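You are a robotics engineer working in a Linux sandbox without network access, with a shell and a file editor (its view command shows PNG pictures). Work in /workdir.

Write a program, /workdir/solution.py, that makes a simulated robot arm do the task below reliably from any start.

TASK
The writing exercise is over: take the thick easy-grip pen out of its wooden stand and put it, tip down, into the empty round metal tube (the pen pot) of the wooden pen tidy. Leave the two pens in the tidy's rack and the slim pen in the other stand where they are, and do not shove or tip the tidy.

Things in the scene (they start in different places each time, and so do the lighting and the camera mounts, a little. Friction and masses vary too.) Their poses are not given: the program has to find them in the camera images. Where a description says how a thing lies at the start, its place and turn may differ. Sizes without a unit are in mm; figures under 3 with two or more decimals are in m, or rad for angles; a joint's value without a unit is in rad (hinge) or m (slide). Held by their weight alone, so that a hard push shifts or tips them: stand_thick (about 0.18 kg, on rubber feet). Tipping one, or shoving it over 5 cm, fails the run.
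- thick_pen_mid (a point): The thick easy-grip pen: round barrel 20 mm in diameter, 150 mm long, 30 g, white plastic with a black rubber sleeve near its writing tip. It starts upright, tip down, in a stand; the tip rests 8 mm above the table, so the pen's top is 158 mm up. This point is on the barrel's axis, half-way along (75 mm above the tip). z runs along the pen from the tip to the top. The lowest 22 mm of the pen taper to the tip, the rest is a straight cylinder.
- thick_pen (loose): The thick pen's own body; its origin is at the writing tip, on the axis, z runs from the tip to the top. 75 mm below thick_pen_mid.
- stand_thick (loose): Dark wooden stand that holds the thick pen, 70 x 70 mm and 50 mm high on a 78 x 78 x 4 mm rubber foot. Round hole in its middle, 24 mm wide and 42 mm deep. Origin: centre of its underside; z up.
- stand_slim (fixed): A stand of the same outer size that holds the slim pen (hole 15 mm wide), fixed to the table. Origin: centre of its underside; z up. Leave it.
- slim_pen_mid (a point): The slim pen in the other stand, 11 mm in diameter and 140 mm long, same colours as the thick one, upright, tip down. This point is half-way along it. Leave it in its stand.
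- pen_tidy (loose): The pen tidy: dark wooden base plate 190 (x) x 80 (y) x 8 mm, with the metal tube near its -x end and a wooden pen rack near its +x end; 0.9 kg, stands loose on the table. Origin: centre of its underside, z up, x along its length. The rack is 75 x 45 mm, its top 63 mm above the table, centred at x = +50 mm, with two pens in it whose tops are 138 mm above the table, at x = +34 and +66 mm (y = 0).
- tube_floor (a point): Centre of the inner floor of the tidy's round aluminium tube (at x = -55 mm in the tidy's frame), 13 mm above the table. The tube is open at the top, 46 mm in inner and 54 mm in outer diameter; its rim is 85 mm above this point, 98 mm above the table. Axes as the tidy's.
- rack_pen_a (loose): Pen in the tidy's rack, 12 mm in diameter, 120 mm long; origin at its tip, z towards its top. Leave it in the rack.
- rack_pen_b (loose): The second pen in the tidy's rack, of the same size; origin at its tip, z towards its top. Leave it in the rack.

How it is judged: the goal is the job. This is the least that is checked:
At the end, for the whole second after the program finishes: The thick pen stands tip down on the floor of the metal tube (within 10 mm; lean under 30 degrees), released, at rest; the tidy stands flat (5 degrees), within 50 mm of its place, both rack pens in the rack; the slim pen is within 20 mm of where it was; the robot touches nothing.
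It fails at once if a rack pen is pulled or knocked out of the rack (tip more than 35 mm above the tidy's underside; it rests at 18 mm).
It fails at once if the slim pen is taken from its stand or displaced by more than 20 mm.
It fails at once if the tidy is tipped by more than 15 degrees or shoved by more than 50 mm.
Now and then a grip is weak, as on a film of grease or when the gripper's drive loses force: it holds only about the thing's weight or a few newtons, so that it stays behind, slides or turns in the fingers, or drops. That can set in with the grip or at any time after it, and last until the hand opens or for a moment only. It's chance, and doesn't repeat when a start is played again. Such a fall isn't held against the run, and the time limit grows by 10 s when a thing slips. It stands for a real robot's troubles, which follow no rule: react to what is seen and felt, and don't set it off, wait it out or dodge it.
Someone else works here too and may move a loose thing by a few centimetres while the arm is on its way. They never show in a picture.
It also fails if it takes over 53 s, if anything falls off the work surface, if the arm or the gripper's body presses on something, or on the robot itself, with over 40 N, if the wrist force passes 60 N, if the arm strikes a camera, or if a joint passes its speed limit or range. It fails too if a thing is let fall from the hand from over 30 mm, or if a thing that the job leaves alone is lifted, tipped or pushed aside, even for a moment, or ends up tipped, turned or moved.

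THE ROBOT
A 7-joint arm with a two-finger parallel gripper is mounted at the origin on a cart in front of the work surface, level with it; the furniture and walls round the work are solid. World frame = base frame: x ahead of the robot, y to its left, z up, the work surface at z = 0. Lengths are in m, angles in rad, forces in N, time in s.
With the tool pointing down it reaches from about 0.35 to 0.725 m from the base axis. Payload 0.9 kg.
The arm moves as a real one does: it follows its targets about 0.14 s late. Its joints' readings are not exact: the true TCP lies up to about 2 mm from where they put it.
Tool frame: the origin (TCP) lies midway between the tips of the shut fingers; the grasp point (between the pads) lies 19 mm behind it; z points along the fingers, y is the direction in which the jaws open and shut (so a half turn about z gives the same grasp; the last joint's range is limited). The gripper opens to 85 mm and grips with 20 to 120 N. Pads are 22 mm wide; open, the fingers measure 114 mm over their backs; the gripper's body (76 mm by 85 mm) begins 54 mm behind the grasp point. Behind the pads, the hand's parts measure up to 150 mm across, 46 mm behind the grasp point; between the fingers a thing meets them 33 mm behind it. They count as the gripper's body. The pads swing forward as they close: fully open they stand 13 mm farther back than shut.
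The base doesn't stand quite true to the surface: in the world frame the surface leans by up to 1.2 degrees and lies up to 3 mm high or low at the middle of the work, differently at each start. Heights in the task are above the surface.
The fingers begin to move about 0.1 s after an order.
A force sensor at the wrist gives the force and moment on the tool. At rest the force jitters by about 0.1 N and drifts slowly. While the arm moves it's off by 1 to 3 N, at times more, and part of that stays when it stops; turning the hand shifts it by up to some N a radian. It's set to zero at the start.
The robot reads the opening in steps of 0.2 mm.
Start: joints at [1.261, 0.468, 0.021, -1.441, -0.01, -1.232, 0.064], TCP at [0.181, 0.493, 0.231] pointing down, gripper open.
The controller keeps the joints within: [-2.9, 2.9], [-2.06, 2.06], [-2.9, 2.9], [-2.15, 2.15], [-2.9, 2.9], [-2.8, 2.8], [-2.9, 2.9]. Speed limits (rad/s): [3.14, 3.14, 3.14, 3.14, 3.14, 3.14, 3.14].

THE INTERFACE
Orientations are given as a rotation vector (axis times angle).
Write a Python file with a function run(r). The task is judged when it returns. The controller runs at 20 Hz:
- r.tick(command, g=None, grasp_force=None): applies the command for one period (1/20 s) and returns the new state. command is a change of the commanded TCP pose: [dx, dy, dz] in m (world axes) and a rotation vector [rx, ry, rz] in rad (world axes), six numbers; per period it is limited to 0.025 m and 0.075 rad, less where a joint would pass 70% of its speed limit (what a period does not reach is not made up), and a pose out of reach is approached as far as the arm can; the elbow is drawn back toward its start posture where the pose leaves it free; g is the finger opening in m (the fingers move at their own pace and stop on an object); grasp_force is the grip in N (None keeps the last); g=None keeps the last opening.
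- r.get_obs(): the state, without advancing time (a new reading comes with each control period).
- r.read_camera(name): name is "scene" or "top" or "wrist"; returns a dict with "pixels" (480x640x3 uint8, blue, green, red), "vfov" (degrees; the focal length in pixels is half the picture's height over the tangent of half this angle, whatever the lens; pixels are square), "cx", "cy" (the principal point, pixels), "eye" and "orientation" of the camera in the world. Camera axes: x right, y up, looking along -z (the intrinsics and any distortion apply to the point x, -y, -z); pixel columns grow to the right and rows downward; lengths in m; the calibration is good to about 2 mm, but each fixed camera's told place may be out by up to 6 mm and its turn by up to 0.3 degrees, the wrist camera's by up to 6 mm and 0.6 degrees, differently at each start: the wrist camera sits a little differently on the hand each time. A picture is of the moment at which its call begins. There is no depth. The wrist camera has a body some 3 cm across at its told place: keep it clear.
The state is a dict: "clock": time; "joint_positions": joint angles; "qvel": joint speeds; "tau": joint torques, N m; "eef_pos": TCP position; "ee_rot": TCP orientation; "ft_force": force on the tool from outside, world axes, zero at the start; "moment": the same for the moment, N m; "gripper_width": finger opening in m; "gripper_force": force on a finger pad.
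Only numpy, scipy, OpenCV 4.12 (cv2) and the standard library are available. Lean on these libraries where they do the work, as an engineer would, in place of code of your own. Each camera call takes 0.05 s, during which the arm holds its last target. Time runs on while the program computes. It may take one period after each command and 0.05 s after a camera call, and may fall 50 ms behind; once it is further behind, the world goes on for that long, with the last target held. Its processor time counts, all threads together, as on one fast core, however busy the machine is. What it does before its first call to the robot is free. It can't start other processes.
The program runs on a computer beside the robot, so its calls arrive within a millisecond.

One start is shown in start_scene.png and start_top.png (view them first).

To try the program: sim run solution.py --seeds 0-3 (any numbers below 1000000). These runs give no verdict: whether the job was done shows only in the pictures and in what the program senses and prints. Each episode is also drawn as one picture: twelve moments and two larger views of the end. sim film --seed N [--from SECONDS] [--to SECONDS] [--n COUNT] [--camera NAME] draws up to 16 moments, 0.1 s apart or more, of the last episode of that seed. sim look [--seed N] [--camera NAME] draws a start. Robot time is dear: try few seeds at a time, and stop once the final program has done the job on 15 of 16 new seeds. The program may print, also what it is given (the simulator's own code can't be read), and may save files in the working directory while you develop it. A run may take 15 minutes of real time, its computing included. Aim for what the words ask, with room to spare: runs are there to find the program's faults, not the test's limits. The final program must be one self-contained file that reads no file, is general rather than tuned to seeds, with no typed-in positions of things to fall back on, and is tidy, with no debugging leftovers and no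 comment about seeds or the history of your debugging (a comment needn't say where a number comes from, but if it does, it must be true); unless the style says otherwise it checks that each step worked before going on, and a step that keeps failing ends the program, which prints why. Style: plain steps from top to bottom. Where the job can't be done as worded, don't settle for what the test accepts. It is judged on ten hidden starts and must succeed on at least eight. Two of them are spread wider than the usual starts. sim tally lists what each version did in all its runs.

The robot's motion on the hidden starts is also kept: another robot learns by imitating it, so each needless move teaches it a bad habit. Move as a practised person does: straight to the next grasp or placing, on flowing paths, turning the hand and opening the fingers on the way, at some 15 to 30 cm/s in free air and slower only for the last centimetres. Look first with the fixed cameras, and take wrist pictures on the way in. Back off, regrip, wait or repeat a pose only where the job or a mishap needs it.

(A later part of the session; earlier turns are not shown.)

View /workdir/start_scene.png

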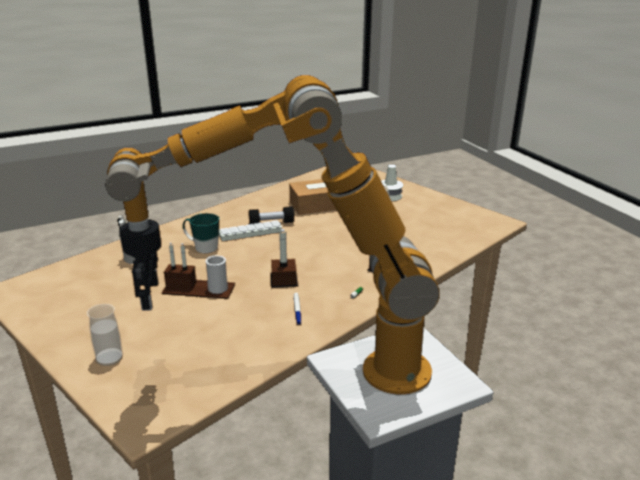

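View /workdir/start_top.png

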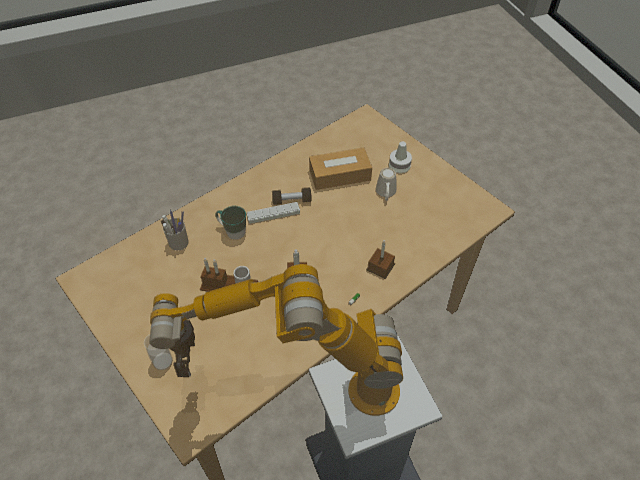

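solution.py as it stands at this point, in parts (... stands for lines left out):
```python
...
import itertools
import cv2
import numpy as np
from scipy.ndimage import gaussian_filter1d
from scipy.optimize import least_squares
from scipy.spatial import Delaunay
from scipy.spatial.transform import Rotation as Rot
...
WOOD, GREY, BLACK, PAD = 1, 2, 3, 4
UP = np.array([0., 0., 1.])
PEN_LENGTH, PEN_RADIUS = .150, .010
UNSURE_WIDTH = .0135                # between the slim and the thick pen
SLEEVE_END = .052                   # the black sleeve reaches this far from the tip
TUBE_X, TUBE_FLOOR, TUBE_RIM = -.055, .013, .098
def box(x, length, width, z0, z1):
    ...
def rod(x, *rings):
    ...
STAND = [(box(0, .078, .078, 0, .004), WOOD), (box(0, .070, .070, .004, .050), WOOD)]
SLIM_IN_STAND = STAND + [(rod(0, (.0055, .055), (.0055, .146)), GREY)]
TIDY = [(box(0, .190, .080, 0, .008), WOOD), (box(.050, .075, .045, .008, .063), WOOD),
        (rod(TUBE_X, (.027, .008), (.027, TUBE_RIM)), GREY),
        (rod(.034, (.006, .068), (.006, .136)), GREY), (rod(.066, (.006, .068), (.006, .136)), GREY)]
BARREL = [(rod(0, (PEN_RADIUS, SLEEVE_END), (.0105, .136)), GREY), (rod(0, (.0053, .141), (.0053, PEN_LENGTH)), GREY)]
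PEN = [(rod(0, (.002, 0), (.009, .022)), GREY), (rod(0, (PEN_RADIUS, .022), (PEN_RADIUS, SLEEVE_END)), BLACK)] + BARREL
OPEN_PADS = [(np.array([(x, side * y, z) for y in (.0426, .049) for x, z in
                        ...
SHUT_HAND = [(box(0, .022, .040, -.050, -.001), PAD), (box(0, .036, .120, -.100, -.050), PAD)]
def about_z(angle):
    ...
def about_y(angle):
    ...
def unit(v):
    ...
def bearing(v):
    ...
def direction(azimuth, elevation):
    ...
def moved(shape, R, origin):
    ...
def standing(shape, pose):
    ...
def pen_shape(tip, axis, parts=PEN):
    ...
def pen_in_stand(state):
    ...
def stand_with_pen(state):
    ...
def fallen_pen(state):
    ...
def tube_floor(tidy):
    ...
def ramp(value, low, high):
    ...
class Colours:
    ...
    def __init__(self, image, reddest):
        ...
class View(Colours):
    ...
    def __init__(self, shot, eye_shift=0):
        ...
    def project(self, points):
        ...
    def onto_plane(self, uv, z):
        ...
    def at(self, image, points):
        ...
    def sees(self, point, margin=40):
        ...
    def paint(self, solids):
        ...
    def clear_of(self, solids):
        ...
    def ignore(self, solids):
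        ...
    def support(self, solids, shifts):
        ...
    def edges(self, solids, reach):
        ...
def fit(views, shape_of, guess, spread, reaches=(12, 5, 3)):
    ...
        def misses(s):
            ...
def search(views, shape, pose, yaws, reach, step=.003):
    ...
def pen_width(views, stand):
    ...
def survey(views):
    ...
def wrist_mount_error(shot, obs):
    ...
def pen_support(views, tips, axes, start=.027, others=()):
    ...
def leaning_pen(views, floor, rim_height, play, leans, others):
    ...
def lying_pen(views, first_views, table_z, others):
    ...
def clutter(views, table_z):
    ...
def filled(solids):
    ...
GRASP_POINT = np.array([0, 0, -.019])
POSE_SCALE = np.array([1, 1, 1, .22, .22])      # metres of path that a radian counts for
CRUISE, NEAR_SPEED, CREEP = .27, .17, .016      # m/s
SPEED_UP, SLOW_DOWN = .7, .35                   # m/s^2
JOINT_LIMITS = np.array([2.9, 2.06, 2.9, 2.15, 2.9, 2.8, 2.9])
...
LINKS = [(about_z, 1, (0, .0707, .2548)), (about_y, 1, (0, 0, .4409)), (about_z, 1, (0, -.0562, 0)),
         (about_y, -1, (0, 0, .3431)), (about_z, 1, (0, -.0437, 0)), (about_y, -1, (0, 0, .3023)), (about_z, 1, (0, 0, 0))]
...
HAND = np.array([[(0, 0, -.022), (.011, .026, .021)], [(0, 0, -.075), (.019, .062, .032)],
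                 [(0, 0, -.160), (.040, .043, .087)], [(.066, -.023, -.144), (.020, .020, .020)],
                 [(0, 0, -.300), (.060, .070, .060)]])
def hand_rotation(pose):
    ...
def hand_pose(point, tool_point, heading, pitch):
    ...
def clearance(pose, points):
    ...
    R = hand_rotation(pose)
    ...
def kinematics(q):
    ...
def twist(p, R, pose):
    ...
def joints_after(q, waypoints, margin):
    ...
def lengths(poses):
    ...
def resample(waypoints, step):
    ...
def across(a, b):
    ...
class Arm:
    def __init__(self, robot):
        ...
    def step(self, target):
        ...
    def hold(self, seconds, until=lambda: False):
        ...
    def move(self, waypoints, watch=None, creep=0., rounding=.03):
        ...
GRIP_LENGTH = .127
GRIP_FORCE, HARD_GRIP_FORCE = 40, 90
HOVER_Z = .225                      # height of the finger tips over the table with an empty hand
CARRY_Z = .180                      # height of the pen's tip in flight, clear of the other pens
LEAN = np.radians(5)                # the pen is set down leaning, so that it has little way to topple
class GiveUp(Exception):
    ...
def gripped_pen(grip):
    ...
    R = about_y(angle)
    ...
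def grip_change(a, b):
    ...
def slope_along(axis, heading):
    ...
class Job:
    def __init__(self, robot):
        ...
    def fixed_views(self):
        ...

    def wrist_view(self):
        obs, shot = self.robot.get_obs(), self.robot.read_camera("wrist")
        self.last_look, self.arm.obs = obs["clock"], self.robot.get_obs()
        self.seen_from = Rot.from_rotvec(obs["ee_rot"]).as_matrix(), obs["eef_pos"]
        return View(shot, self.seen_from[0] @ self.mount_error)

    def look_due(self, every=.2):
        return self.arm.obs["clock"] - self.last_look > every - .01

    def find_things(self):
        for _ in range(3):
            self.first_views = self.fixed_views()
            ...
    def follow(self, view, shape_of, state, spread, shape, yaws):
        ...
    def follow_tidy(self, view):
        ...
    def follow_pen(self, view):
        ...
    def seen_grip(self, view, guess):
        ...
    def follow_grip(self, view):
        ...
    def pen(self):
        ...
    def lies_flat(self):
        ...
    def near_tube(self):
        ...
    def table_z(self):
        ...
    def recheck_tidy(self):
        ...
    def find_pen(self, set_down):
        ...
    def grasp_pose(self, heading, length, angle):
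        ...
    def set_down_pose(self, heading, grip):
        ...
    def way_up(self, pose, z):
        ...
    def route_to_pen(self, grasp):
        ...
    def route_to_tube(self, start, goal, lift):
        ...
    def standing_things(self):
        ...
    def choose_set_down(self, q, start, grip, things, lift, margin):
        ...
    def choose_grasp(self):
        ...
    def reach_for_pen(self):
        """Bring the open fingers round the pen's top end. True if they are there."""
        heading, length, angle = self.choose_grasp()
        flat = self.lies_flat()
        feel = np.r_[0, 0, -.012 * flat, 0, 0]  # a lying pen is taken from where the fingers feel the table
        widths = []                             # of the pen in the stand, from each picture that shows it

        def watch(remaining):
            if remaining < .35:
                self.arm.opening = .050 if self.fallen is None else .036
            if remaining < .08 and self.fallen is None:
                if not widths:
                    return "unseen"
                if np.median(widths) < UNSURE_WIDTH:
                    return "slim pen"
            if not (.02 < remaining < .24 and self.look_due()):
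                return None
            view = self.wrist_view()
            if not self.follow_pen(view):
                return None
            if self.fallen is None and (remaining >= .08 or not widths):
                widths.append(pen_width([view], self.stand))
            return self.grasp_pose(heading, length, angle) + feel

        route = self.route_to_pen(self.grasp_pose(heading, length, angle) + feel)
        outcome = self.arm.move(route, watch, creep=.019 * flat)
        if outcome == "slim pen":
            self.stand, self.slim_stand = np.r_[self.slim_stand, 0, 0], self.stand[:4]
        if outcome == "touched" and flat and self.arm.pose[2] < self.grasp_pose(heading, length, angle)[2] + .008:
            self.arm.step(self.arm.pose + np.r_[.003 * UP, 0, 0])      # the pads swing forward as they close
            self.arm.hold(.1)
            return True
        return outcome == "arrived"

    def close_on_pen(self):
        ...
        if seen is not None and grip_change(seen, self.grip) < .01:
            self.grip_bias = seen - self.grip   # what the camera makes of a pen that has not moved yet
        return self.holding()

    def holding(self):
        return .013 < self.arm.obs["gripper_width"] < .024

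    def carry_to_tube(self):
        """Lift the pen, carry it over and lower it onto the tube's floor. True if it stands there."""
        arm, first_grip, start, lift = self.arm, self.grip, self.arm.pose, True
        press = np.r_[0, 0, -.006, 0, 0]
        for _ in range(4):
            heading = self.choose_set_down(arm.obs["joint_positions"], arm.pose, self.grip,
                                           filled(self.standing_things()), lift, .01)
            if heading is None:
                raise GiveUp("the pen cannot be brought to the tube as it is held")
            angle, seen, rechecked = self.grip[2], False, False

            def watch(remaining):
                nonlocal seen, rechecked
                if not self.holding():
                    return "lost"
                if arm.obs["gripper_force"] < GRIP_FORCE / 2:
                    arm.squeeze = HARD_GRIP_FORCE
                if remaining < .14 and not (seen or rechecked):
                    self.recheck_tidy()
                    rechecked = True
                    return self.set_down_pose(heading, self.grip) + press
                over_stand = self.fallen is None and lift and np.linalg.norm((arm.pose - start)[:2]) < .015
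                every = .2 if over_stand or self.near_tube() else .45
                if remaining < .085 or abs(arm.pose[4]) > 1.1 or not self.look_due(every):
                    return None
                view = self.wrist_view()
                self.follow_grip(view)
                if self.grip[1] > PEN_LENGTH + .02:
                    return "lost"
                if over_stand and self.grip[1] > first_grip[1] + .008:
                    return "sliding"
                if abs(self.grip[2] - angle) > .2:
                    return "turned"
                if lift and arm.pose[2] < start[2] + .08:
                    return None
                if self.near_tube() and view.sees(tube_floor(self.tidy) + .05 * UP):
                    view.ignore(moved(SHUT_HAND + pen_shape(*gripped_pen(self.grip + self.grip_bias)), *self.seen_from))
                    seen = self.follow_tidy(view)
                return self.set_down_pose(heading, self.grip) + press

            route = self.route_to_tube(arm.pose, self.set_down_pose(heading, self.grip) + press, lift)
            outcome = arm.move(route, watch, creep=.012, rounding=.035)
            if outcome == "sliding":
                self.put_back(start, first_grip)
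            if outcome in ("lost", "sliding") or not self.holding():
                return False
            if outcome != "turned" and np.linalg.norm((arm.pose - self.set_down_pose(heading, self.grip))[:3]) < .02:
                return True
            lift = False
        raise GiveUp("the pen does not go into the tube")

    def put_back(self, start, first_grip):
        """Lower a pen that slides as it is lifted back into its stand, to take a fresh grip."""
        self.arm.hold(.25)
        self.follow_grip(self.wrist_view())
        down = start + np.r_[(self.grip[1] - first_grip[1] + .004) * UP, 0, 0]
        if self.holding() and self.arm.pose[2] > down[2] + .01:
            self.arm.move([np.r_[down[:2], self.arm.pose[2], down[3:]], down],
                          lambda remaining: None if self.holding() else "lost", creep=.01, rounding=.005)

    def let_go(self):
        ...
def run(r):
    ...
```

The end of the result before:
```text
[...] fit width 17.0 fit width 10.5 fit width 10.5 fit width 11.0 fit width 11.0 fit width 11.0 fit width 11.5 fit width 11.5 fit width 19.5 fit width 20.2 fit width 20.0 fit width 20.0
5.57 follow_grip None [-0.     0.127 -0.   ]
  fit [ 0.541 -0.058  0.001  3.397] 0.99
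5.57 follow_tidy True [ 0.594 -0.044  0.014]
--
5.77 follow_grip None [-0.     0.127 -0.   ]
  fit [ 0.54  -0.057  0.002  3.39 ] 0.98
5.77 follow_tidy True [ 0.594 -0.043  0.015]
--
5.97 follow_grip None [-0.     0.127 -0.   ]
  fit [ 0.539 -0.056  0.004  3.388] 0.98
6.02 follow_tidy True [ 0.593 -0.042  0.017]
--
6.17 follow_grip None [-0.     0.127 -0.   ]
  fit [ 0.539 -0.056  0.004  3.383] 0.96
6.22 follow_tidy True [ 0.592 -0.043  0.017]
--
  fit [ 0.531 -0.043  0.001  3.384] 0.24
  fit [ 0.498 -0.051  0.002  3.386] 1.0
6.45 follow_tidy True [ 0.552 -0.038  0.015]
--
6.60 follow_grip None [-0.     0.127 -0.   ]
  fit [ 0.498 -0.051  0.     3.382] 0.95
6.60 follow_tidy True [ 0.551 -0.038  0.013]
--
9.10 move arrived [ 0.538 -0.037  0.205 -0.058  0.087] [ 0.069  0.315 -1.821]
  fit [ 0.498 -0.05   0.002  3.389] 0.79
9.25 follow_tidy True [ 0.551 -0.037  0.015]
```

```bash
cd /workdir; python3 - <<'E'
s=open('solution.py').read()
def rep(a,b):
    global s
    assert a in s,a
    s=s.replace(a,b)
def between(a,b,new):
    global s
    i=s.index(a);j=s.index(b,i) if b else len(s);s=s[:i]+new+s[j:]
between("        widths = []                             #","        route = self.route_to_pen",'''        widths = []                             # of the pen in the stand, from each picture that shows it

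        def watch(remaining):
            if remaining < .35:
                self.arm.opening = .050 if self.fallen is None else .036
            if remaining < .07 and self.fallen is None and not widths:
                return "unseen"
            if not (.02 < remaining < .24 and self.look_due(.2)):
                return None
            view, before = self.wrist_view(), self.grasp_pose(heading, length, angle)
            if not self.follow_pen(view):
                return None
            if self.fallen is None:
                widths.append(pen_width([view], self.stand))
                if len(widths) > 1 and np.median(widths) < UNSURE_WIDTH:
                    return "slim pen"
            grasp = self.grasp_pose(heading, length, angle)
            if remaining < .05 and np.linalg.norm((grasp - before)[:2]) > .012:
                return "moved"                  # too close to swerve
            return grasp + feel

''')
between("    def carry_to_tube","    def put_back",'''    def carry_to_tube(self):
        """Lift the pen, carry it over and lower it onto the tube's floor. True if it stands there."""
        start, first_grip = self.arm.pose, self.grip
        for attempt in range(4):
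            outcome = self.carry(lift=attempt == 0)
            if outcome == "sliding":
                self.put_back(start, first_grip)
            if outcome in ("set down", "lost", "sliding"):
                return outcome == "set down"
        raise GiveUp("the pen does not go into the tube")

    def carry(self, lift):
        """One try at the tube from where the hand is; the word says how it ended."""
        arm, start, first_grip = self.arm, self.arm.pose, self.grip
        heading = self.choose_set_down(arm.obs["joint_positions"], start, self.grip, filled(self.standing_things()), lift, .01)
        if heading is None:
            raise GiveUp("the pen cannot be brought to the tube as it is held")
        goal = lambda: self.set_down_pose(heading, self.grip) - np.r_[.007 * UP, 0, 0]      # on past the floor, to feel it
        tube_seen = entering = False

        def watch(remaining):
            nonlocal tube_seen, entering
            if not self.holding():
                return "lost"
            if arm.obs["gripper_force"] < GRIP_FORCE / 2:
                arm.squeeze = HARD_GRIP_FORCE
            over_stand = lift and self.fallen is None and np.linalg.norm((arm.pose - start)[:2]) < .015
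            due = remaining > .145 and self.look_due(.2 if over_stand or self.near_tube() else .45)
            if entering or not (due or remaining < .125):
                return None
            entering = remaining < .125         # the last look, just above the rim
            if abs(arm.pose[4]) < 1.1:          # else the wrist camera looks past the table
                view = self.wrist_view()
                self.follow_grip(view)
                if self.near_tube() and not over_stand and view.sees(tube_floor(self.tidy) + .05 * UP):
                    view.ignore(moved(SHUT_HAND + pen_shape(*gripped_pen(self.grip + self.grip_bias)), *self.seen_from))
                    tube_seen = self.follow_tidy(view)
            if entering and not tube_seen:
                self.recheck_tidy()
            if self.grip[1] > PEN_LENGTH + .02:
                return "lost"
            if over_stand and self.grip[1] > first_grip[1] + .008:
                return "sliding"
            if abs(self.grip[2] - first_grip[2]) > .2:
                return "turned"
            return None if lift and arm.pose[2] < start[2] + .08 and not entering else goal()

        outcome = arm.move(self.route_to_tube(start, goal(), lift), watch, creep=.013, rounding=.035)
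        if not self.holding():
            return "lost"
        if outcome in ("arrived", "touched") and np.linalg.norm((arm.pose - goal())[:3]) < .025:
            return "set down"
        return outcome

''')
rep("def look_due(self, every=.2)","def look_due(self, every)")
open('solution.py','w').write(s)
E
cat -n solution.py; python3 -m pyflakes solution.py 2>/dev/null; awk 'length>120' solution.py | wc -l
```

```text
     1	"""Move the thick pen from its stand into the metal tube of the pen tidy, tip down.
     2	
     3	The fixed cameras find the tidy and the two stands. The wrist camera follows the pen, and then the
     4	tube, on the way in. The pen is taken by its top end, lowered until it touches the tube's floor and
     5	let go. If it slips out of the hand, it is looked for and picked up again from where it is.
     6	"""
     7	import itertools
     8	
     9	import cv2
    10	import numpy as np
    11	from scipy.ndimage import gaussian_filter1d
    12	from scipy.optimize import least_squares
    13	from scipy.spatial import Delaunay
    14	from scipy.spatial.transform import Rotation as Rot
    15	
    16	cv2.setNumThreads(1)
    17	
    18	# ---------------------------------------------------------------- shapes
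    19	# A shape is a list of convex solids (corner points, colour class).
    20	
    21	WOOD, GREY, BLACK, PAD = 1, 2, 3, 4
    22	UP = np.array([0., 0., 1.])
    23	PEN_LENGTH, PEN_RADIUS = .150, .010
    24	UNSURE_WIDTH = .0135                # between the slim and the thick pen
    25	SLEEVE_END = .052                   # the black sleeve reaches this far from the tip
    26	TUBE_X, TUBE_FLOOR, TUBE_RIM = -.055, .013, .098
    27	
    28	
    29	def box(x, length, width, z0, z1):
    30	    return np.array(list(itertools.product((x - length / 2, x + length / 2), (-width / 2, width / 2), (z0, z1))))
    31	
    32	
    33	def rod(x, *rings):
    34	    """Upright solid of revolution through the (radius, height) rings."""
    35	    a = np.linspace(0, 2 * np.pi, 20, endpoint=False)
    36	    return np.vstack([np.c_[x + r * np.cos(a), r * np.sin(a), np.full(a.size, z)] for r, z in rings])
    37	
    38	
    39	STAND = [(box(0, .078, .078, 0, .004), WOOD), (box(0, .070, .070, .004, .050), WOOD)]
    40	SLIM_IN_STAND = STAND + [(rod(0, (.0055, .055), (.0055, .146)), GREY)]
    41	TIDY = [(box(0, .190, .080, 0, .008), WOOD), (box(.050, .075, .045, .008, .063), WOOD),
    42	        (rod(TUBE_X, (.027, .008), (.027, TUBE_RIM)), GREY),
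    43	        (rod(.034, (.006, .068), (.006, .136)), GREY), (rod(.066, (.006, .068), (.006, .136)), GREY)]
    44	BARREL = [(rod(0, (PEN_RADIUS, SLEEVE_END), (.0105, .136)), GREY), (rod(0, (.0053, .141), (.0053, PEN_LENGTH)), GREY)]
    45	PEN = [(rod(0, (.002, 0), (.009, .022)), GREY), (rod(0, (PEN_RADIUS, .022), (PEN_RADIUS, SLEEVE_END)), BLACK)] + BARREL
    46	OPEN_PADS = [(np.array([(x, side * y, z) for y in (.0426, .049) for x, z in
    47	                        ((-.011, -.052), (-.011, -.019), (-.008, -.0155), (.008, -.0155), (.011, -.019), (.011, -.052))]), PAD)
    48	             for side in (-1, 1)]
    49	SHUT_HAND = [(box(0, .022, .040, -.050, -.001), PAD), (box(0, .036, .120, -.100, -.050), PAD)]
    50	
    51	
    52	def about_z(angle):
    53	    c, s = np.cos(angle), np.sin(angle)
    54	    return np.array([[c, -s, 0], [s, c, 0], [0, 0, 1]])
    55	
    56	
    57	def about_y(angle):
    58	    c, s = np.cos(angle), np.sin(angle)
    59	    return np.array([[c, 0, s], [0, 1, 0], [-s, 0, c]])
    60	
    61	
    62	def unit(v):
    63	    return v / np.maximum(np.linalg.norm(v, axis=-1, keepdims=True), 1e-9)
    64	
    65	
    66	def bearing(v):
    67	    return np.arctan2(v[1], v[0])
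    68	
    69	
    70	def direction(azimuth, elevation):
    71	    return np.stack(np.broadcast_arrays(np.cos(elevation) * np.cos(azimuth), np.cos(elevation) * np.sin(azimuth),
    72	                                        np.sin(elevation)), -1)
    73	
    74	
    75	def moved(shape, R, origin):
    76	    return [(points @ R.T + origin, colour) for points, colour in shape]
    77	
    78	
    79	def standing(shape, pose):
    80	    """The shape at pose = (x, y, z, yaw)."""
    81	    return moved(shape, about_z(pose[3]), pose[:3])
    82	
    83	
    84	def pen_shape(tip, axis, parts=PEN):
    85	    towards = about_z(bearing(axis))
    86	    return moved(parts, towards @ about_y(np.arctan2(np.hypot(*axis[:2]), axis[2])) @ towards.T, tip)
    87	
    88	
    89	def pen_in_stand(state):
    90	    """Tip and axis of the pen; state = the stand's pose and the pen's slopes in x and y."""
    91	    axis = unit(np.r_[state[4:6], 1])
    92	    return state[:3] + .044 * UP - .036 * axis / axis[2], axis
    93	
    94	
    95	def stand_with_pen(state):
    96	    return standing(STAND, state) + pen_shape(*pen_in_stand(state), BARREL)
    97	
    98	
    99	def fallen_pen(state):
   100	    """Tip and axis of the pen; state = its middle, and the azimuth and elevation of its axis."""
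   101	    axis = direction(state[3], state[4])
   102	    return state[:3] - PEN_LENGTH / 2 * axis, axis
   103	
   104	
   105	def tube_floor(tidy):
   106	    return tidy[:3] + about_z(tidy[3]) @ (TUBE_X, 0, TUBE_FLOOR)
   107	
   108	
   109	# ---------------------------------------------------------------- vision
   110	
   111	def ramp(value, low, high):
   112	    return np.clip((value - low) / (high - low), 0, 1)
   113	
   114	
   115	class Colours:
   116	    """How far each pixel looks like table (lit or shaded), wood, grey or black. The lit table is (1, 1, 1)."""
   117	
   118	    def __init__(self, image, reddest):
   119	        b, g, r = cv2.split(np.maximum(image, .02))
   120	        self.light, red, blue = cv2.log(g), cv2.log(r / g), cv2.log(b / g)
   121	        cool = blue - red
   122	        dark = ramp(blue + 1.5 * red, -.04, .04) * ramp(-self.light, .25, .45)
   123	        self.paleness, self.dark_red = b - r, red * dark
   124	        self.wood = dark * ramp(red, .25 * reddest, .5 * reddest)
   125	        self.grey = ramp(cool, .08, .24) * ramp(self.light, -1.45, -1.15) * ramp(red, -.4, -.3)
   126	        self.black = ramp(cool, -.05, .1) * ramp(-self.light, 1.15, 1.45)
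   127	        self.table = ramp(-np.abs(cool), -.24, -.08) * ramp(self.light, -1.25, -.95) * (1 - self.wood)
   128	
   129	
   130	class View(Colours):
   131	    """One picture and its camera."""
   132	
   133	    def __init__(self, shot, eye_shift=0):
   134	        self.eye = shot["eye"] + eye_shift
   135	        self.R = Rot.from_rotvec(shot["orientation"]).as_matrix()
   136	        self.focal = 240 / np.tan(np.radians(shot["vfov"]) / 2)
   137	        self.centre = np.array([shot["cx"], shot["cy"]])
   138	        # Colours are taken relative to the lit table, which cancels the lighting.
   139	        image = cv2.GaussianBlur(shot["pixels"].astype(np.float32) + 4, (5, 5), .8)
   140	        u, v = np.mgrid[4:640:8, 4:480:8].reshape(2, -1)
   141	        spots = self.onto_plane(np.c_[u, v], 0)
   142	        work_area = (np.abs(np.hypot(spots[:, 0], spots[:, 1]) - .56) < .2) & (spots[:, 0] > .25)
   143	        sample = image[v, u][work_area if work_area.sum() > 100 else slice(None)]
   144	        warmth = np.log(sample[:, 2] / sample[:, 0])
   145	        warm = sample[warmth >= min(.6 * np.percentile(warmth, 60), warmth.max())]
   146	        table = np.median(warm[warm[:, 0] >= np.percentile(warm[:, 0], 40)], axis=0)
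   147	        self.image = cv2.transform(image, np.diag(1 / table))
   148	        self.reddest = float(np.clip(np.percentile(Colours(sample[None] / table, .15).dark_red, 99), .15, .4))
   149	        super().__init__(self.image, self.reddest)
   150	        self.visible = np.ones((480, 640), np.uint8)
   151	
   152	    def project(self, points):
   153	        q = (points - self.eye) @ self.R
   154	        return self.centre + self.focal * q[..., :2] * (1, -1) / np.maximum(-q[..., 2:], .02)
   155	
   156	    def onto_plane(self, uv, z):
   157	        rays = np.c_[(uv - self.centre) * (1, -1) / self.focal, -np.ones(len(uv))] @ self.R.T
   158	        return self.eye + rays * (z - self.eye[2]) / np.minimum(rays[:, 2:], -1e-3)
   159	
   160	    def at(self, image, points):
   161	        """The image's values at points in space; 0 outside the picture."""
   162	        u, v = np.moveaxis(np.rint(self.project(points)).astype(int), -1, 0)
   163	        return image[np.clip(v, 0, 479), np.clip(u, 0, 639)] * ((0 <= u) & (u < 640) & (0 <= v) & (v < 480))
   164	
   165	    def sees(self, point, margin=40):
   166	        u, v = self.project(point)
   167	        return margin < u < 640 - margin and margin < v < 480 - margin
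   168	
   169	    def paint(self, solids):
   170	        """The solids' numbers (from 1) as this camera sees them, and the top left pixel of that patch."""
   171	        outlines = [np.clip(self.project(points), -200, 840) for points, _ in solids]
   172	        corner = np.floor(np.vstack(outlines).min(0)).astype(int) - 4
   173	        size = np.ceil(np.vstack(outlines).max(0)).astype(int) + 5 - corner
   174	        patch = np.zeros(size[::-1], np.uint8)
   175	        far = [np.inf if colour == WOOD and np.ptp(p[:, 2]) < .009 else np.linalg.norm(p.mean(0) - self.eye)
   176	               for p, colour in solids]
   177	        for k in np.argsort(far)[::-1]:
   178	            cv2.fillConvexPoly(patch, cv2.convexHull(np.int32((outlines[k] - corner) * 16)), int(k) + 1, shift=4)
   179	        return patch, corner
   180	
   181	    def clear_of(self, solids):
   182	        """An image that is 0 on and just round the solids, and 1 elsewhere."""
   183	        image = np.ones((480, 640), np.uint8)
   184	        for points, _ in solids:
   185	            cv2.fillConvexPoly(image, cv2.convexHull(np.int32(np.clip(self.project(points), -200, 840))), 0)
   186	        return cv2.erode(image, np.ones((5, 5)))
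   187	
   188	    def ignore(self, solids):
   189	        """Disregard the part of the picture that the solids cover."""
   190	        self.visible = self.clear_of(solids)
   191	        self.wood, self.grey, self.table = (image * self.visible for image in (self.wood, self.grey, self.table))
   192	
   193	    def support(self, solids, shifts):
   194	        """The area (cm^2) that speaks for the solids less the area against, for each small shift of them."""
   195	        patch, corner = self.paint(solids)
   196	        colours = np.array([0] + [colour for _, colour in solids])[patch]
   197	        middle = solids[0][0].mean(0) + .03 * UP
   198	        steps = np.rint(self.project(middle + shifts) - self.project(middle)).astype(int)
   199	        low, high = steps.min(0), steps.max(0)
   200	        crop = np.float32(np.c_[np.eye(2), -corner - low])
   201	        wood, grey, table = (cv2.warpAffine(m, crop, tuple(patch.shape[::-1] + high - low), flags=cv2.INTER_NEAREST)
   202	                             for m in (self.wood, self.grey, self.table))
   203	        score = cv2.matchTemplate(wood - table - .5 * grey, np.float32(colours == WOOD), cv2.TM_CCORR)
   204	        if (colours == GREY).any():
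   205	            score += cv2.matchTemplate(.7 * grey - table - wood, np.float32(colours == GREY), cv2.TM_CCORR)
   206	        return score[tuple((steps - low).T[::-1])] * (100 * np.linalg.norm(middle - self.eye) / self.focal) ** 2
   207	
   208	    def edges(self, solids, reach):
   209	        """Look for the solids' outlines within `reach` pixels.
   210	
   211	        Returns the outline points as weights on the solids' corners, their normals,
   212	        where the picture has them, and how clearly."""
   213	        patch, corner = self.paint(solids)
   214	        colours = np.array([0] + [colour for _, colour in solids])
   215	        starts = np.cumsum([0] + [len(points) for points, _ in solids])
   216	        along = np.arange(-reach - 3, reach + 4)
   217	        # Every shape has nearly black parts; whatever they show above that is haze on the lens.
   218	        covered = np.clip(np.argwhere(patch)[::5] + corner[::-1], 0, (479, 639))
   219	        haze = float(np.clip(np.percentile(self.image[(*covered.T, 1)], 3) - .17, 0, .35)) if len(covered) else 0
   220	        rows = []
   221	        for k, (points, colour) in enumerate(solids):
   222	            uv = self.project(points)
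   223	            hull = cv2.convexHull(np.float32(uv), returnPoints=False).ravel()
   224	            ring = np.r_[hull, hull[0]]
   225	            arc = np.r_[0, np.cumsum(np.linalg.norm(np.diff(uv[ring], axis=0), axis=1))]
   226	            if arc[-1] < 10:
   227	                continue
   228	            place = np.interp(np.arange(1, arc[-1], max(3, arc[-1] / 90)), arc, np.arange(len(ring)))
   229	            i, j, t = ring[place.astype(int)], ring[place.astype(int) + 1], place % 1
   230	            weights = np.zeros((len(t), starts[-1]))
   231	            weights[np.arange(len(t)), starts[k] + i] = 1 - t
   232	            weights[np.arange(len(t)), starts[k] + j] = t
   233	            spots = weights[:, starts[k]:starts[k + 1]] @ points
   234	            at = self.project(spots)
   235	            normal = (uv[j] - uv[i])[:, ::-1] * (1, -1)
   236	            normal /= np.linalg.norm(normal, axis=1, keepdims=True)
   237	            inner, outer = (patch[tuple(np.clip(np.rint(at + d * normal - corner).astype(int)[:, ::-1], 0,
   238	                                                np.array(patch.shape) - 1).T)] for d in (-2, 2))
   239	            shown = (inner == k + 1) & (colours[outer] != colour) & (self.at(self.visible, spots) > 0)
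   240	            if colour == WOOD:
   241	                shown &= outer == 0
   242	            if not shown.any():
   243	                continue
   244	            weights, at, normal = weights[shown], at[shown], normal[shown]
   245	            line = np.float32(at[:, None] + along[:, None] * normal[:, None])
   246	            cut = cv2.remap(self.image, line, None, cv2.INTER_LINEAR, borderMode=cv2.BORDER_REPLICATE)
   247	            seen = Colours((cut - haze) / (1 - haze), self.reddest)
   248	            inside = {WOOD: -seen.table - seen.grey, GREY: seen.grey, BLACK: seen.black, PAD: -2 * cut[..., 1]}[colour]
   249	            drop = cv2.filter2D(inside, -1, np.float32([[.2, .4, .4, 0, -.4, -.4, -.2]]))[:, 3:-3]
   250	            best = np.clip((drop * (1 - .3 * (along[3:-3] / reach) ** 2)).argmax(1), 1, 2 * reach - 1)
   251	            near = np.maximum(np.take_along_axis(drop, best[:, None] + (-1, 0, 1), 1), 1e-3)
   252	            offset = best - reach + (near[:, 2] - near[:, 0]) / near.sum(1)
   253	            rows.append((weights, normal, at + offset[:, None] * normal, ramp(near[:, 1], .25, .6)))
   254	        return [np.concatenate(column) for column in zip(*rows)]
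   255	
   256	
   257	def fit(views, shape_of, guess, spread, reaches=(12, 5, 3)):
   258	    """Fit shape_of(state) to the outlines in the views; `spread` is how far the state may be from the guess.
   259	
   260	    Returns the state and the share of the outline that was found where the state puts it."""
   261	    state = np.array(guess, float)
   262	    for reach in reaches:
   263	        solids = shape_of(state)
   264	        found = [(view, *edges) for view in views if (edges := view.edges(solids, reach))]
< truncated lines 265-718 >
...= tip + np.clip((points - tip) @ axis, 0, PEN_LENGTH)[:, None] * axis
   719	                    self.clutter = points[np.linalg.norm(points - nearest, axis=1) > .016]
   720	                    return False
   721	                last = state[:3]
   722	            elif in_tube > .35:
   723	                return True
   724	            elif not turns:
   725	                break
   726	            elif turn := turns.pop(0):          # the arm may be hiding it
   727	                aside = bearing(self.arm.pose) + turn
   728	                self.arm.move(across(self.arm.pose, np.r_[.52 * direction(aside, 0)[:2], .3, aside, 0]))
   729	        raise GiveUp("the pen cannot be found at rest")
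   730	
   731	    # --- planning
   732	
   733	    def grasp_pose(self, heading, length, angle):
   734	        tip, axis = self.pen()
   735	        point = tip + length * axis
   736	        if self.fallen is None:                 # the closing jaws stand the pen upright in its hole
   737	            side = direction(heading + np.pi / 2, 0)
   738	            point += side * np.clip(side @ (self.stand[:3] - point), -.004, .004)
   739	        pose = hand_pose(point, GRASP_POINT, heading, slope_along(axis, heading) - angle)
   740	        pose[2] = max(pose[2], self.table_z() + .011 * abs(np.sin(pose[4])) + .002)
   741	        return pose
   742	
   743	    def set_down_pose(self, heading, grip):
   744	        """The pen's tip on the tube's floor, or just above it if the fingers would otherwise meet the rim."""
   745	        tip = tube_floor(self.tidy) + max(0, .118 - grip[1]) * UP
   746	        return hand_pose(tip, gripped_pen(grip)[0], heading, LEAN - grip[2])
   747	
   748	    def way_up(self, pose, z):
   749	        """Waypoints from a grasp up to height z, setting out along the pen if that stands in its hole."""
   750	        way = self.pen()[1] if self.fallen is None else UP
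   751	        ahead = direction(pose[3], 0)
   752	        clear = pose + np.r_[.06 * (UP + ahead * (way @ ahead) / way[2]), 0, 0]
   753	        return [pose, clear, np.r_[clear[:2], max(z, clear[2]), clear[3:]]]
   754	
   755	    def route_to_pen(self, grasp):
   756	        start, down = self.arm.pose, self.way_up(grasp, HOVER_Z)[::-1]
   757	        if np.linalg.norm((start - down[0])[:2]) < .02 and np.abs(start - grasp)[3:].max() < .2:
   758	            return [start] + down[1:]
   759	        return [start] + across(np.r_[start[:2], max(start[2], HOVER_Z), start[3:]], down[0]) + down
   760	
   761	    def route_to_tube(self, start, goal, lift):
   762	        over = goal + np.r_[(CARRY_Z - TUBE_FLOOR) * UP, 0, 0]
   763	        up = self.way_up(start, over[2]) if lift else [start, np.r_[start[:2], max(start[2], over[2]), start[3:]]]
   764	        looking_down = np.r_[over[:4], .2] if lift and abs(goal[4]) > .5 else over
   765	        return up + across(up[-1], looking_down) + [over, goal]
   766	
   767	    def standing_things(self):
   768	        return standing(TIDY, self.tidy) + standing(STAND, self.stand) + standing(SLIM_IN_STAND, self.slim_stand)
   769	
   770	    def choose_set_down(self, q, start, grip, things, lift, margin):
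   771	        """The heading nearest the hand's own from which the pen can be put in the tube, or None."""
   772	        outward = bearing(tube_floor(self.tidy))
   773	        obstacles = np.vstack([things, self.clutter[np.linalg.norm((self.clutter - self.tidy[:3])[:, :2], axis=1) > .14]])
   774	        turns = np.radians(np.arange(-150, 151, 25))
   775	        for heading in outward + turns[np.argsort(np.abs(turns) + .8 * np.abs(turns + bearing(start) - start[3]))]:
   776	            goal = self.set_down_pose(heading, grip)
   777	            if (clearance(goal, obstacles) > .006
   778	                    and joints_after(q, self.route_to_tube(start, goal, lift), margin) is not None):
   779	                return heading
   780	        return None
   781	
   782	    def choose_grasp(self):
   783	        """(heading, length, angle) of a grasp that is clear, in reach, and lets the pen be put in the tube."""
   784	        tip, axis = self.pen()
   785	        outward, things = bearing(tip + GRIP_LENGTH * axis), filled(self.standing_things())
   786	        obstacles = things if self.fallen is None else np.vstack([things, self.clutter])
   787	        headings = [outward + (bearing(way) - outward + np.pi) % (2 * np.pi) - np.pi for way in (-axis, axis)]
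   788	        if self.fallen is None:                 # from above, the jaws square to any lean
   789	            heading = outward if axis[2] > np.cos(.1) else min(headings, key=lambda h: abs(h - outward))
   790	            upright = np.clip(slope_along(axis, heading), -.15, .15)
   791	            grasps = [(heading, GRIP_LENGTH, upright + tilt) for tilt in (0, -.12, -.24, .12, -.36)]
   792	        else:                                   # fingers slanted towards the tip, camera in front or behind
   793	            grasps = [(heading, length, sense * min(slant, abs(slope_along(axis, heading))))
   794	                      for heading, sense in zip(headings, (1, -1))
   795	                      for slant in (.7, .95, 1.2, 1.5) for length in (.122, .136, .110, .098)]
   796	            grasps.sort(key=lambda g: abs(g[2]) + .25 * abs(g[0] - outward) + .5 * (g[2] < 0) + 20 * abs(g[1] - .122)
   797	                        - 200 * min(clearance(self.grasp_pose(*g), obstacles), .01))
   798	        for heading, length, angle in grasps:
   799	            grasp = self.grasp_pose(heading, length, angle)
   800	            if clearance(grasp, obstacles) < -.002:
   801	                continue
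   802	            q = joints_after(self.arm.obs["joint_positions"], self.route_to_pen(grasp), .1)
   803	            if q is not None and self.choose_set_down(q, grasp, (0, length, angle), things, True, .1) is not None:
   804	                return heading, length, angle
   805	        raise GiveUp("there is no clear grasp on the pen within reach")
   806	
   807	    # --- steps
   808	
   809	    def reach_for_pen(self):
   810	        """Bring the open fingers round the pen's top end. True if they are there."""
   811	        heading, length, angle = self.choose_grasp()
   812	        flat = self.lies_flat()
   813	        feel = np.r_[0, 0, -.012 * flat, 0, 0]  # a lying pen is taken from where the fingers feel the table
   814	        widths = []                             # of the pen in the stand, from each picture that shows it
   815	
   816	        def watch(remaining):
   817	            if remaining < .35:
   818	                self.arm.opening = .050 if self.fallen is None else .036
   819	            if remaining < .07 and self.fallen is None and not widths:
   820	                return "unseen"
   821	            if not (.02 < remaining < .24 and self.look_due(.2)):
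   822	                return None
   823	            view, before = self.wrist_view(), self.grasp_pose(heading, length, angle)
   824	            if not self.follow_pen(view):
   825	                return None
   826	            if self.fallen is None:
   827	                widths.append(pen_width([view], self.stand))
   828	                if len(widths) > 1 and np.median(widths) < UNSURE_WIDTH:
   829	                    return "slim pen"
   830	            grasp = self.grasp_pose(heading, length, angle)
   831	            if remaining < .05 and np.linalg.norm((grasp - before)[:2]) > .012:
   832	                return "moved"                  # too close to swerve
   833	            return grasp + feel
   834	
   835	        route = self.route_to_pen(self.grasp_pose(heading, length, angle) + feel)
   836	        outcome = self.arm.move(route, watch, creep=.019 * flat)
   837	        if outcome == "slim pen":
   838	            self.stand, self.slim_stand = np.r_[self.slim_stand, 0, 0], self.stand[:4]
   839	        if outcome == "touched" and flat and self.arm.pose[2] < self.grasp_pose(heading, length, angle)[2] + .008:
   840	            self.arm.step(self.arm.pose + np.r_[.003 * UP, 0, 0])      # the pads swing forward as they close
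   841	            self.arm.hold(.1)
   842	            return True
   843	        return outcome == "arrived"
   844	
   845	    def close_on_pen(self):
   846	        """Shut the fingers. True if they hold something as thick as the pen."""
   847	        arm = self.arm
   848	        arm.opening, arm.squeeze = 0., GRIP_FORCE
   849	        unloaded = arm.obs["ft_force"][2]
   850	        for _ in range(14):
   851	            pressing = arm.obs["ft_force"][2] - unloaded > 8
   852	            arm.step(arm.pose + np.r_[.001 * pressing * UP, 0, 0])
   853	            if arm.obs["gripper_width"] < .022 and (arm.obs["gripper_force"] > 10 or not self.holding()):
   854	                break
   855	        view = self.wrist_view()
   856	        tip, axis = self.pen()
   857	        angle = slope_along(axis, arm.pose[3]) - arm.pose[4]
   858	        offset, _, length = (arm.R.T @ (tip - arm.obs["eef_pos"]) - GRASP_POINT) @ about_y(angle)
   859	        self.grip, self.grip_bias = np.array([offset, length, angle]), np.zeros(3)
   860	        seen = self.seen_grip(view, self.grip)
   861	        if seen is not None and grip_change(seen, self.grip) < .01:
   862	            self.grip_bias = seen - self.grip   # what the camera makes of a pen that has not moved yet
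   863	        return self.holding()
   864	
   865	    def holding(self):
   866	        return .013 < self.arm.obs["gripper_width"] < .024
   867	
   868	    def carry_to_tube(self):
   869	        """Lift the pen, carry it over and lower it onto the tube's floor. True if it stands there."""
   870	        start, first_grip = self.arm.pose, self.grip
   871	        for attempt in range(4):
   872	            outcome = self.carry(lift=attempt == 0)
   873	            if outcome == "sliding":
   874	                self.put_back(start, first_grip)
   875	            if outcome in ("set down", "lost", "sliding"):
   876	                return outcome == "set down"
   877	        raise GiveUp("the pen does not go into the tube")
   878	
   879	    def carry(self, lift):
   880	        """One try at the tube from where the hand is; the word says how it ended."""
   881	        arm, start, first_grip = self.arm, self.arm.pose, self.grip
   882	        heading = self.choose_set_down(arm.obs["joint_positions"], start, self.grip, filled(self.standing_things()), lift, .01)
   883	        if heading is None:
   884	            raise GiveUp("the pen cannot be brought to the tube as it is held")
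   885	        goal = lambda: self.set_down_pose(heading, self.grip) - np.r_[.007 * UP, 0, 0]      # on past the floor, to feel it
   886	        tube_seen = entering = False
   887	
   888	        def watch(remaining):
   889	            nonlocal tube_seen, entering
   890	            if not self.holding():
   891	                return "lost"
   892	            if arm.obs["gripper_force"] < GRIP_FORCE / 2:
   893	                arm.squeeze = HARD_GRIP_FORCE
   894	            over_stand = lift and self.fallen is None and np.linalg.norm((arm.pose - start)[:2]) < .015
   895	            due = remaining > .145 and self.look_due(.2 if over_stand or self.near_tube() else .45)
   896	            if entering or not (due or remaining < .125):
   897	                return None
   898	            entering = remaining < .125         # the last look, just above the rim
   899	            if abs(arm.pose[4]) < 1.1:          # else the wrist camera looks past the table
   900	                view = self.wrist_view()
   901	                self.follow_grip(view)
   902	                if self.near_tube() and not over_stand and view.sees(tube_floor(self.tidy) + .05 * UP):
   903	                    view.ignore(moved(SHUT_HAND + pen_shape(*gripped_pen(self.grip + self.grip_bias)), *self.seen_from))
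   904	                    tube_seen = self.follow_tidy(view)
   905	            if entering and not tube_seen:
   906	                self.recheck_tidy()
   907	            if self.grip[1] > PEN_LENGTH + .02:
   908	                return "lost"
   909	            if over_stand and self.grip[1] > first_grip[1] + .008:
   910	                return "sliding"
   911	            if abs(self.grip[2] - first_grip[2]) > .2:
   912	                return "turned"
   913	            return None if lift and arm.pose[2] < start[2] + .08 and not entering else goal()
   914	
   915	        outcome = arm.move(self.route_to_tube(start, goal(), lift), watch, creep=.013, rounding=.035)
   916	        if not self.holding():
   917	            return "lost"
   918	        if outcome in ("arrived", "touched") and np.linalg.norm((arm.pose - goal())[:3]) < .025:
   919	            return "set down"
   920	        return outcome
   921	
   922	    def put_back(self, start, first_grip):
   923	        """Lower a pen that slides as it is lifted back into its stand, to take a fresh grip."""
   924	        self.arm.hold(.25)
   925	        self.follow_grip(self.wrist_view())
   926	        down = start + np.r_[(self.grip[1] - first_grip[1] + .004) * UP, 0, 0]
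   927	        if self.holding() and self.arm.pose[2] > down[2] + .01:
   928	            self.arm.move([np.r_[down[:2], self.arm.pose[2], down[3:]], down],
   929	                          lambda remaining: None if self.holding() else "lost", creep=.01, rounding=.005)
   930	
   931	    def let_go(self):
   932	        """Open the fingers and draw them back clear of the pen."""
   933	        arm = self.arm
   934	        on_table = arm.pose[2] < .08
   935	        arm.opening = .036 if on_table else .060
   936	        arm.hold(.5, until=lambda: arm.obs["gripper_width"] > .030)
   937	        if arm.pose[2] < HOVER_Z - .03:
   938	            back = arm.pose - np.r_[(0 if on_table else .05) * arm.R[:, 2], 0, 0]
   939	            arm.move([back, np.r_[back[:2], max(back[2], HOVER_Z - .02), back[3:]]], rounding=.015)
   940	
   941	
   942	def run(r):
   943	    job = Job(r)
   944	    try:
   945	        job.find_things()
   946	        for _ in range(5):
   947	            set_down = False
   948	            if not job.reach_for_pen():
   949	                print("The fingers did not get round the pen.")
   950	                if job.fallen is None:
   951	                    job.let_go()
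   952	                    continue
   953	            elif not job.close_on_pen():
   954	                print("The fingers did not close on the pen.")
   955	            elif not (set_down := job.carry_to_tube()):
   956	                print("The pen slipped.")
   957	            job.let_go()
   958	            if job.find_pen(set_down):
   959	                print("The pen is in the tube.")
   960	                return
   961	        raise GiveUp("the pen is still not in the tube after five tries")
   962	    except GiveUp as reason:
   963	        print("Stopped:", reason)
11
```

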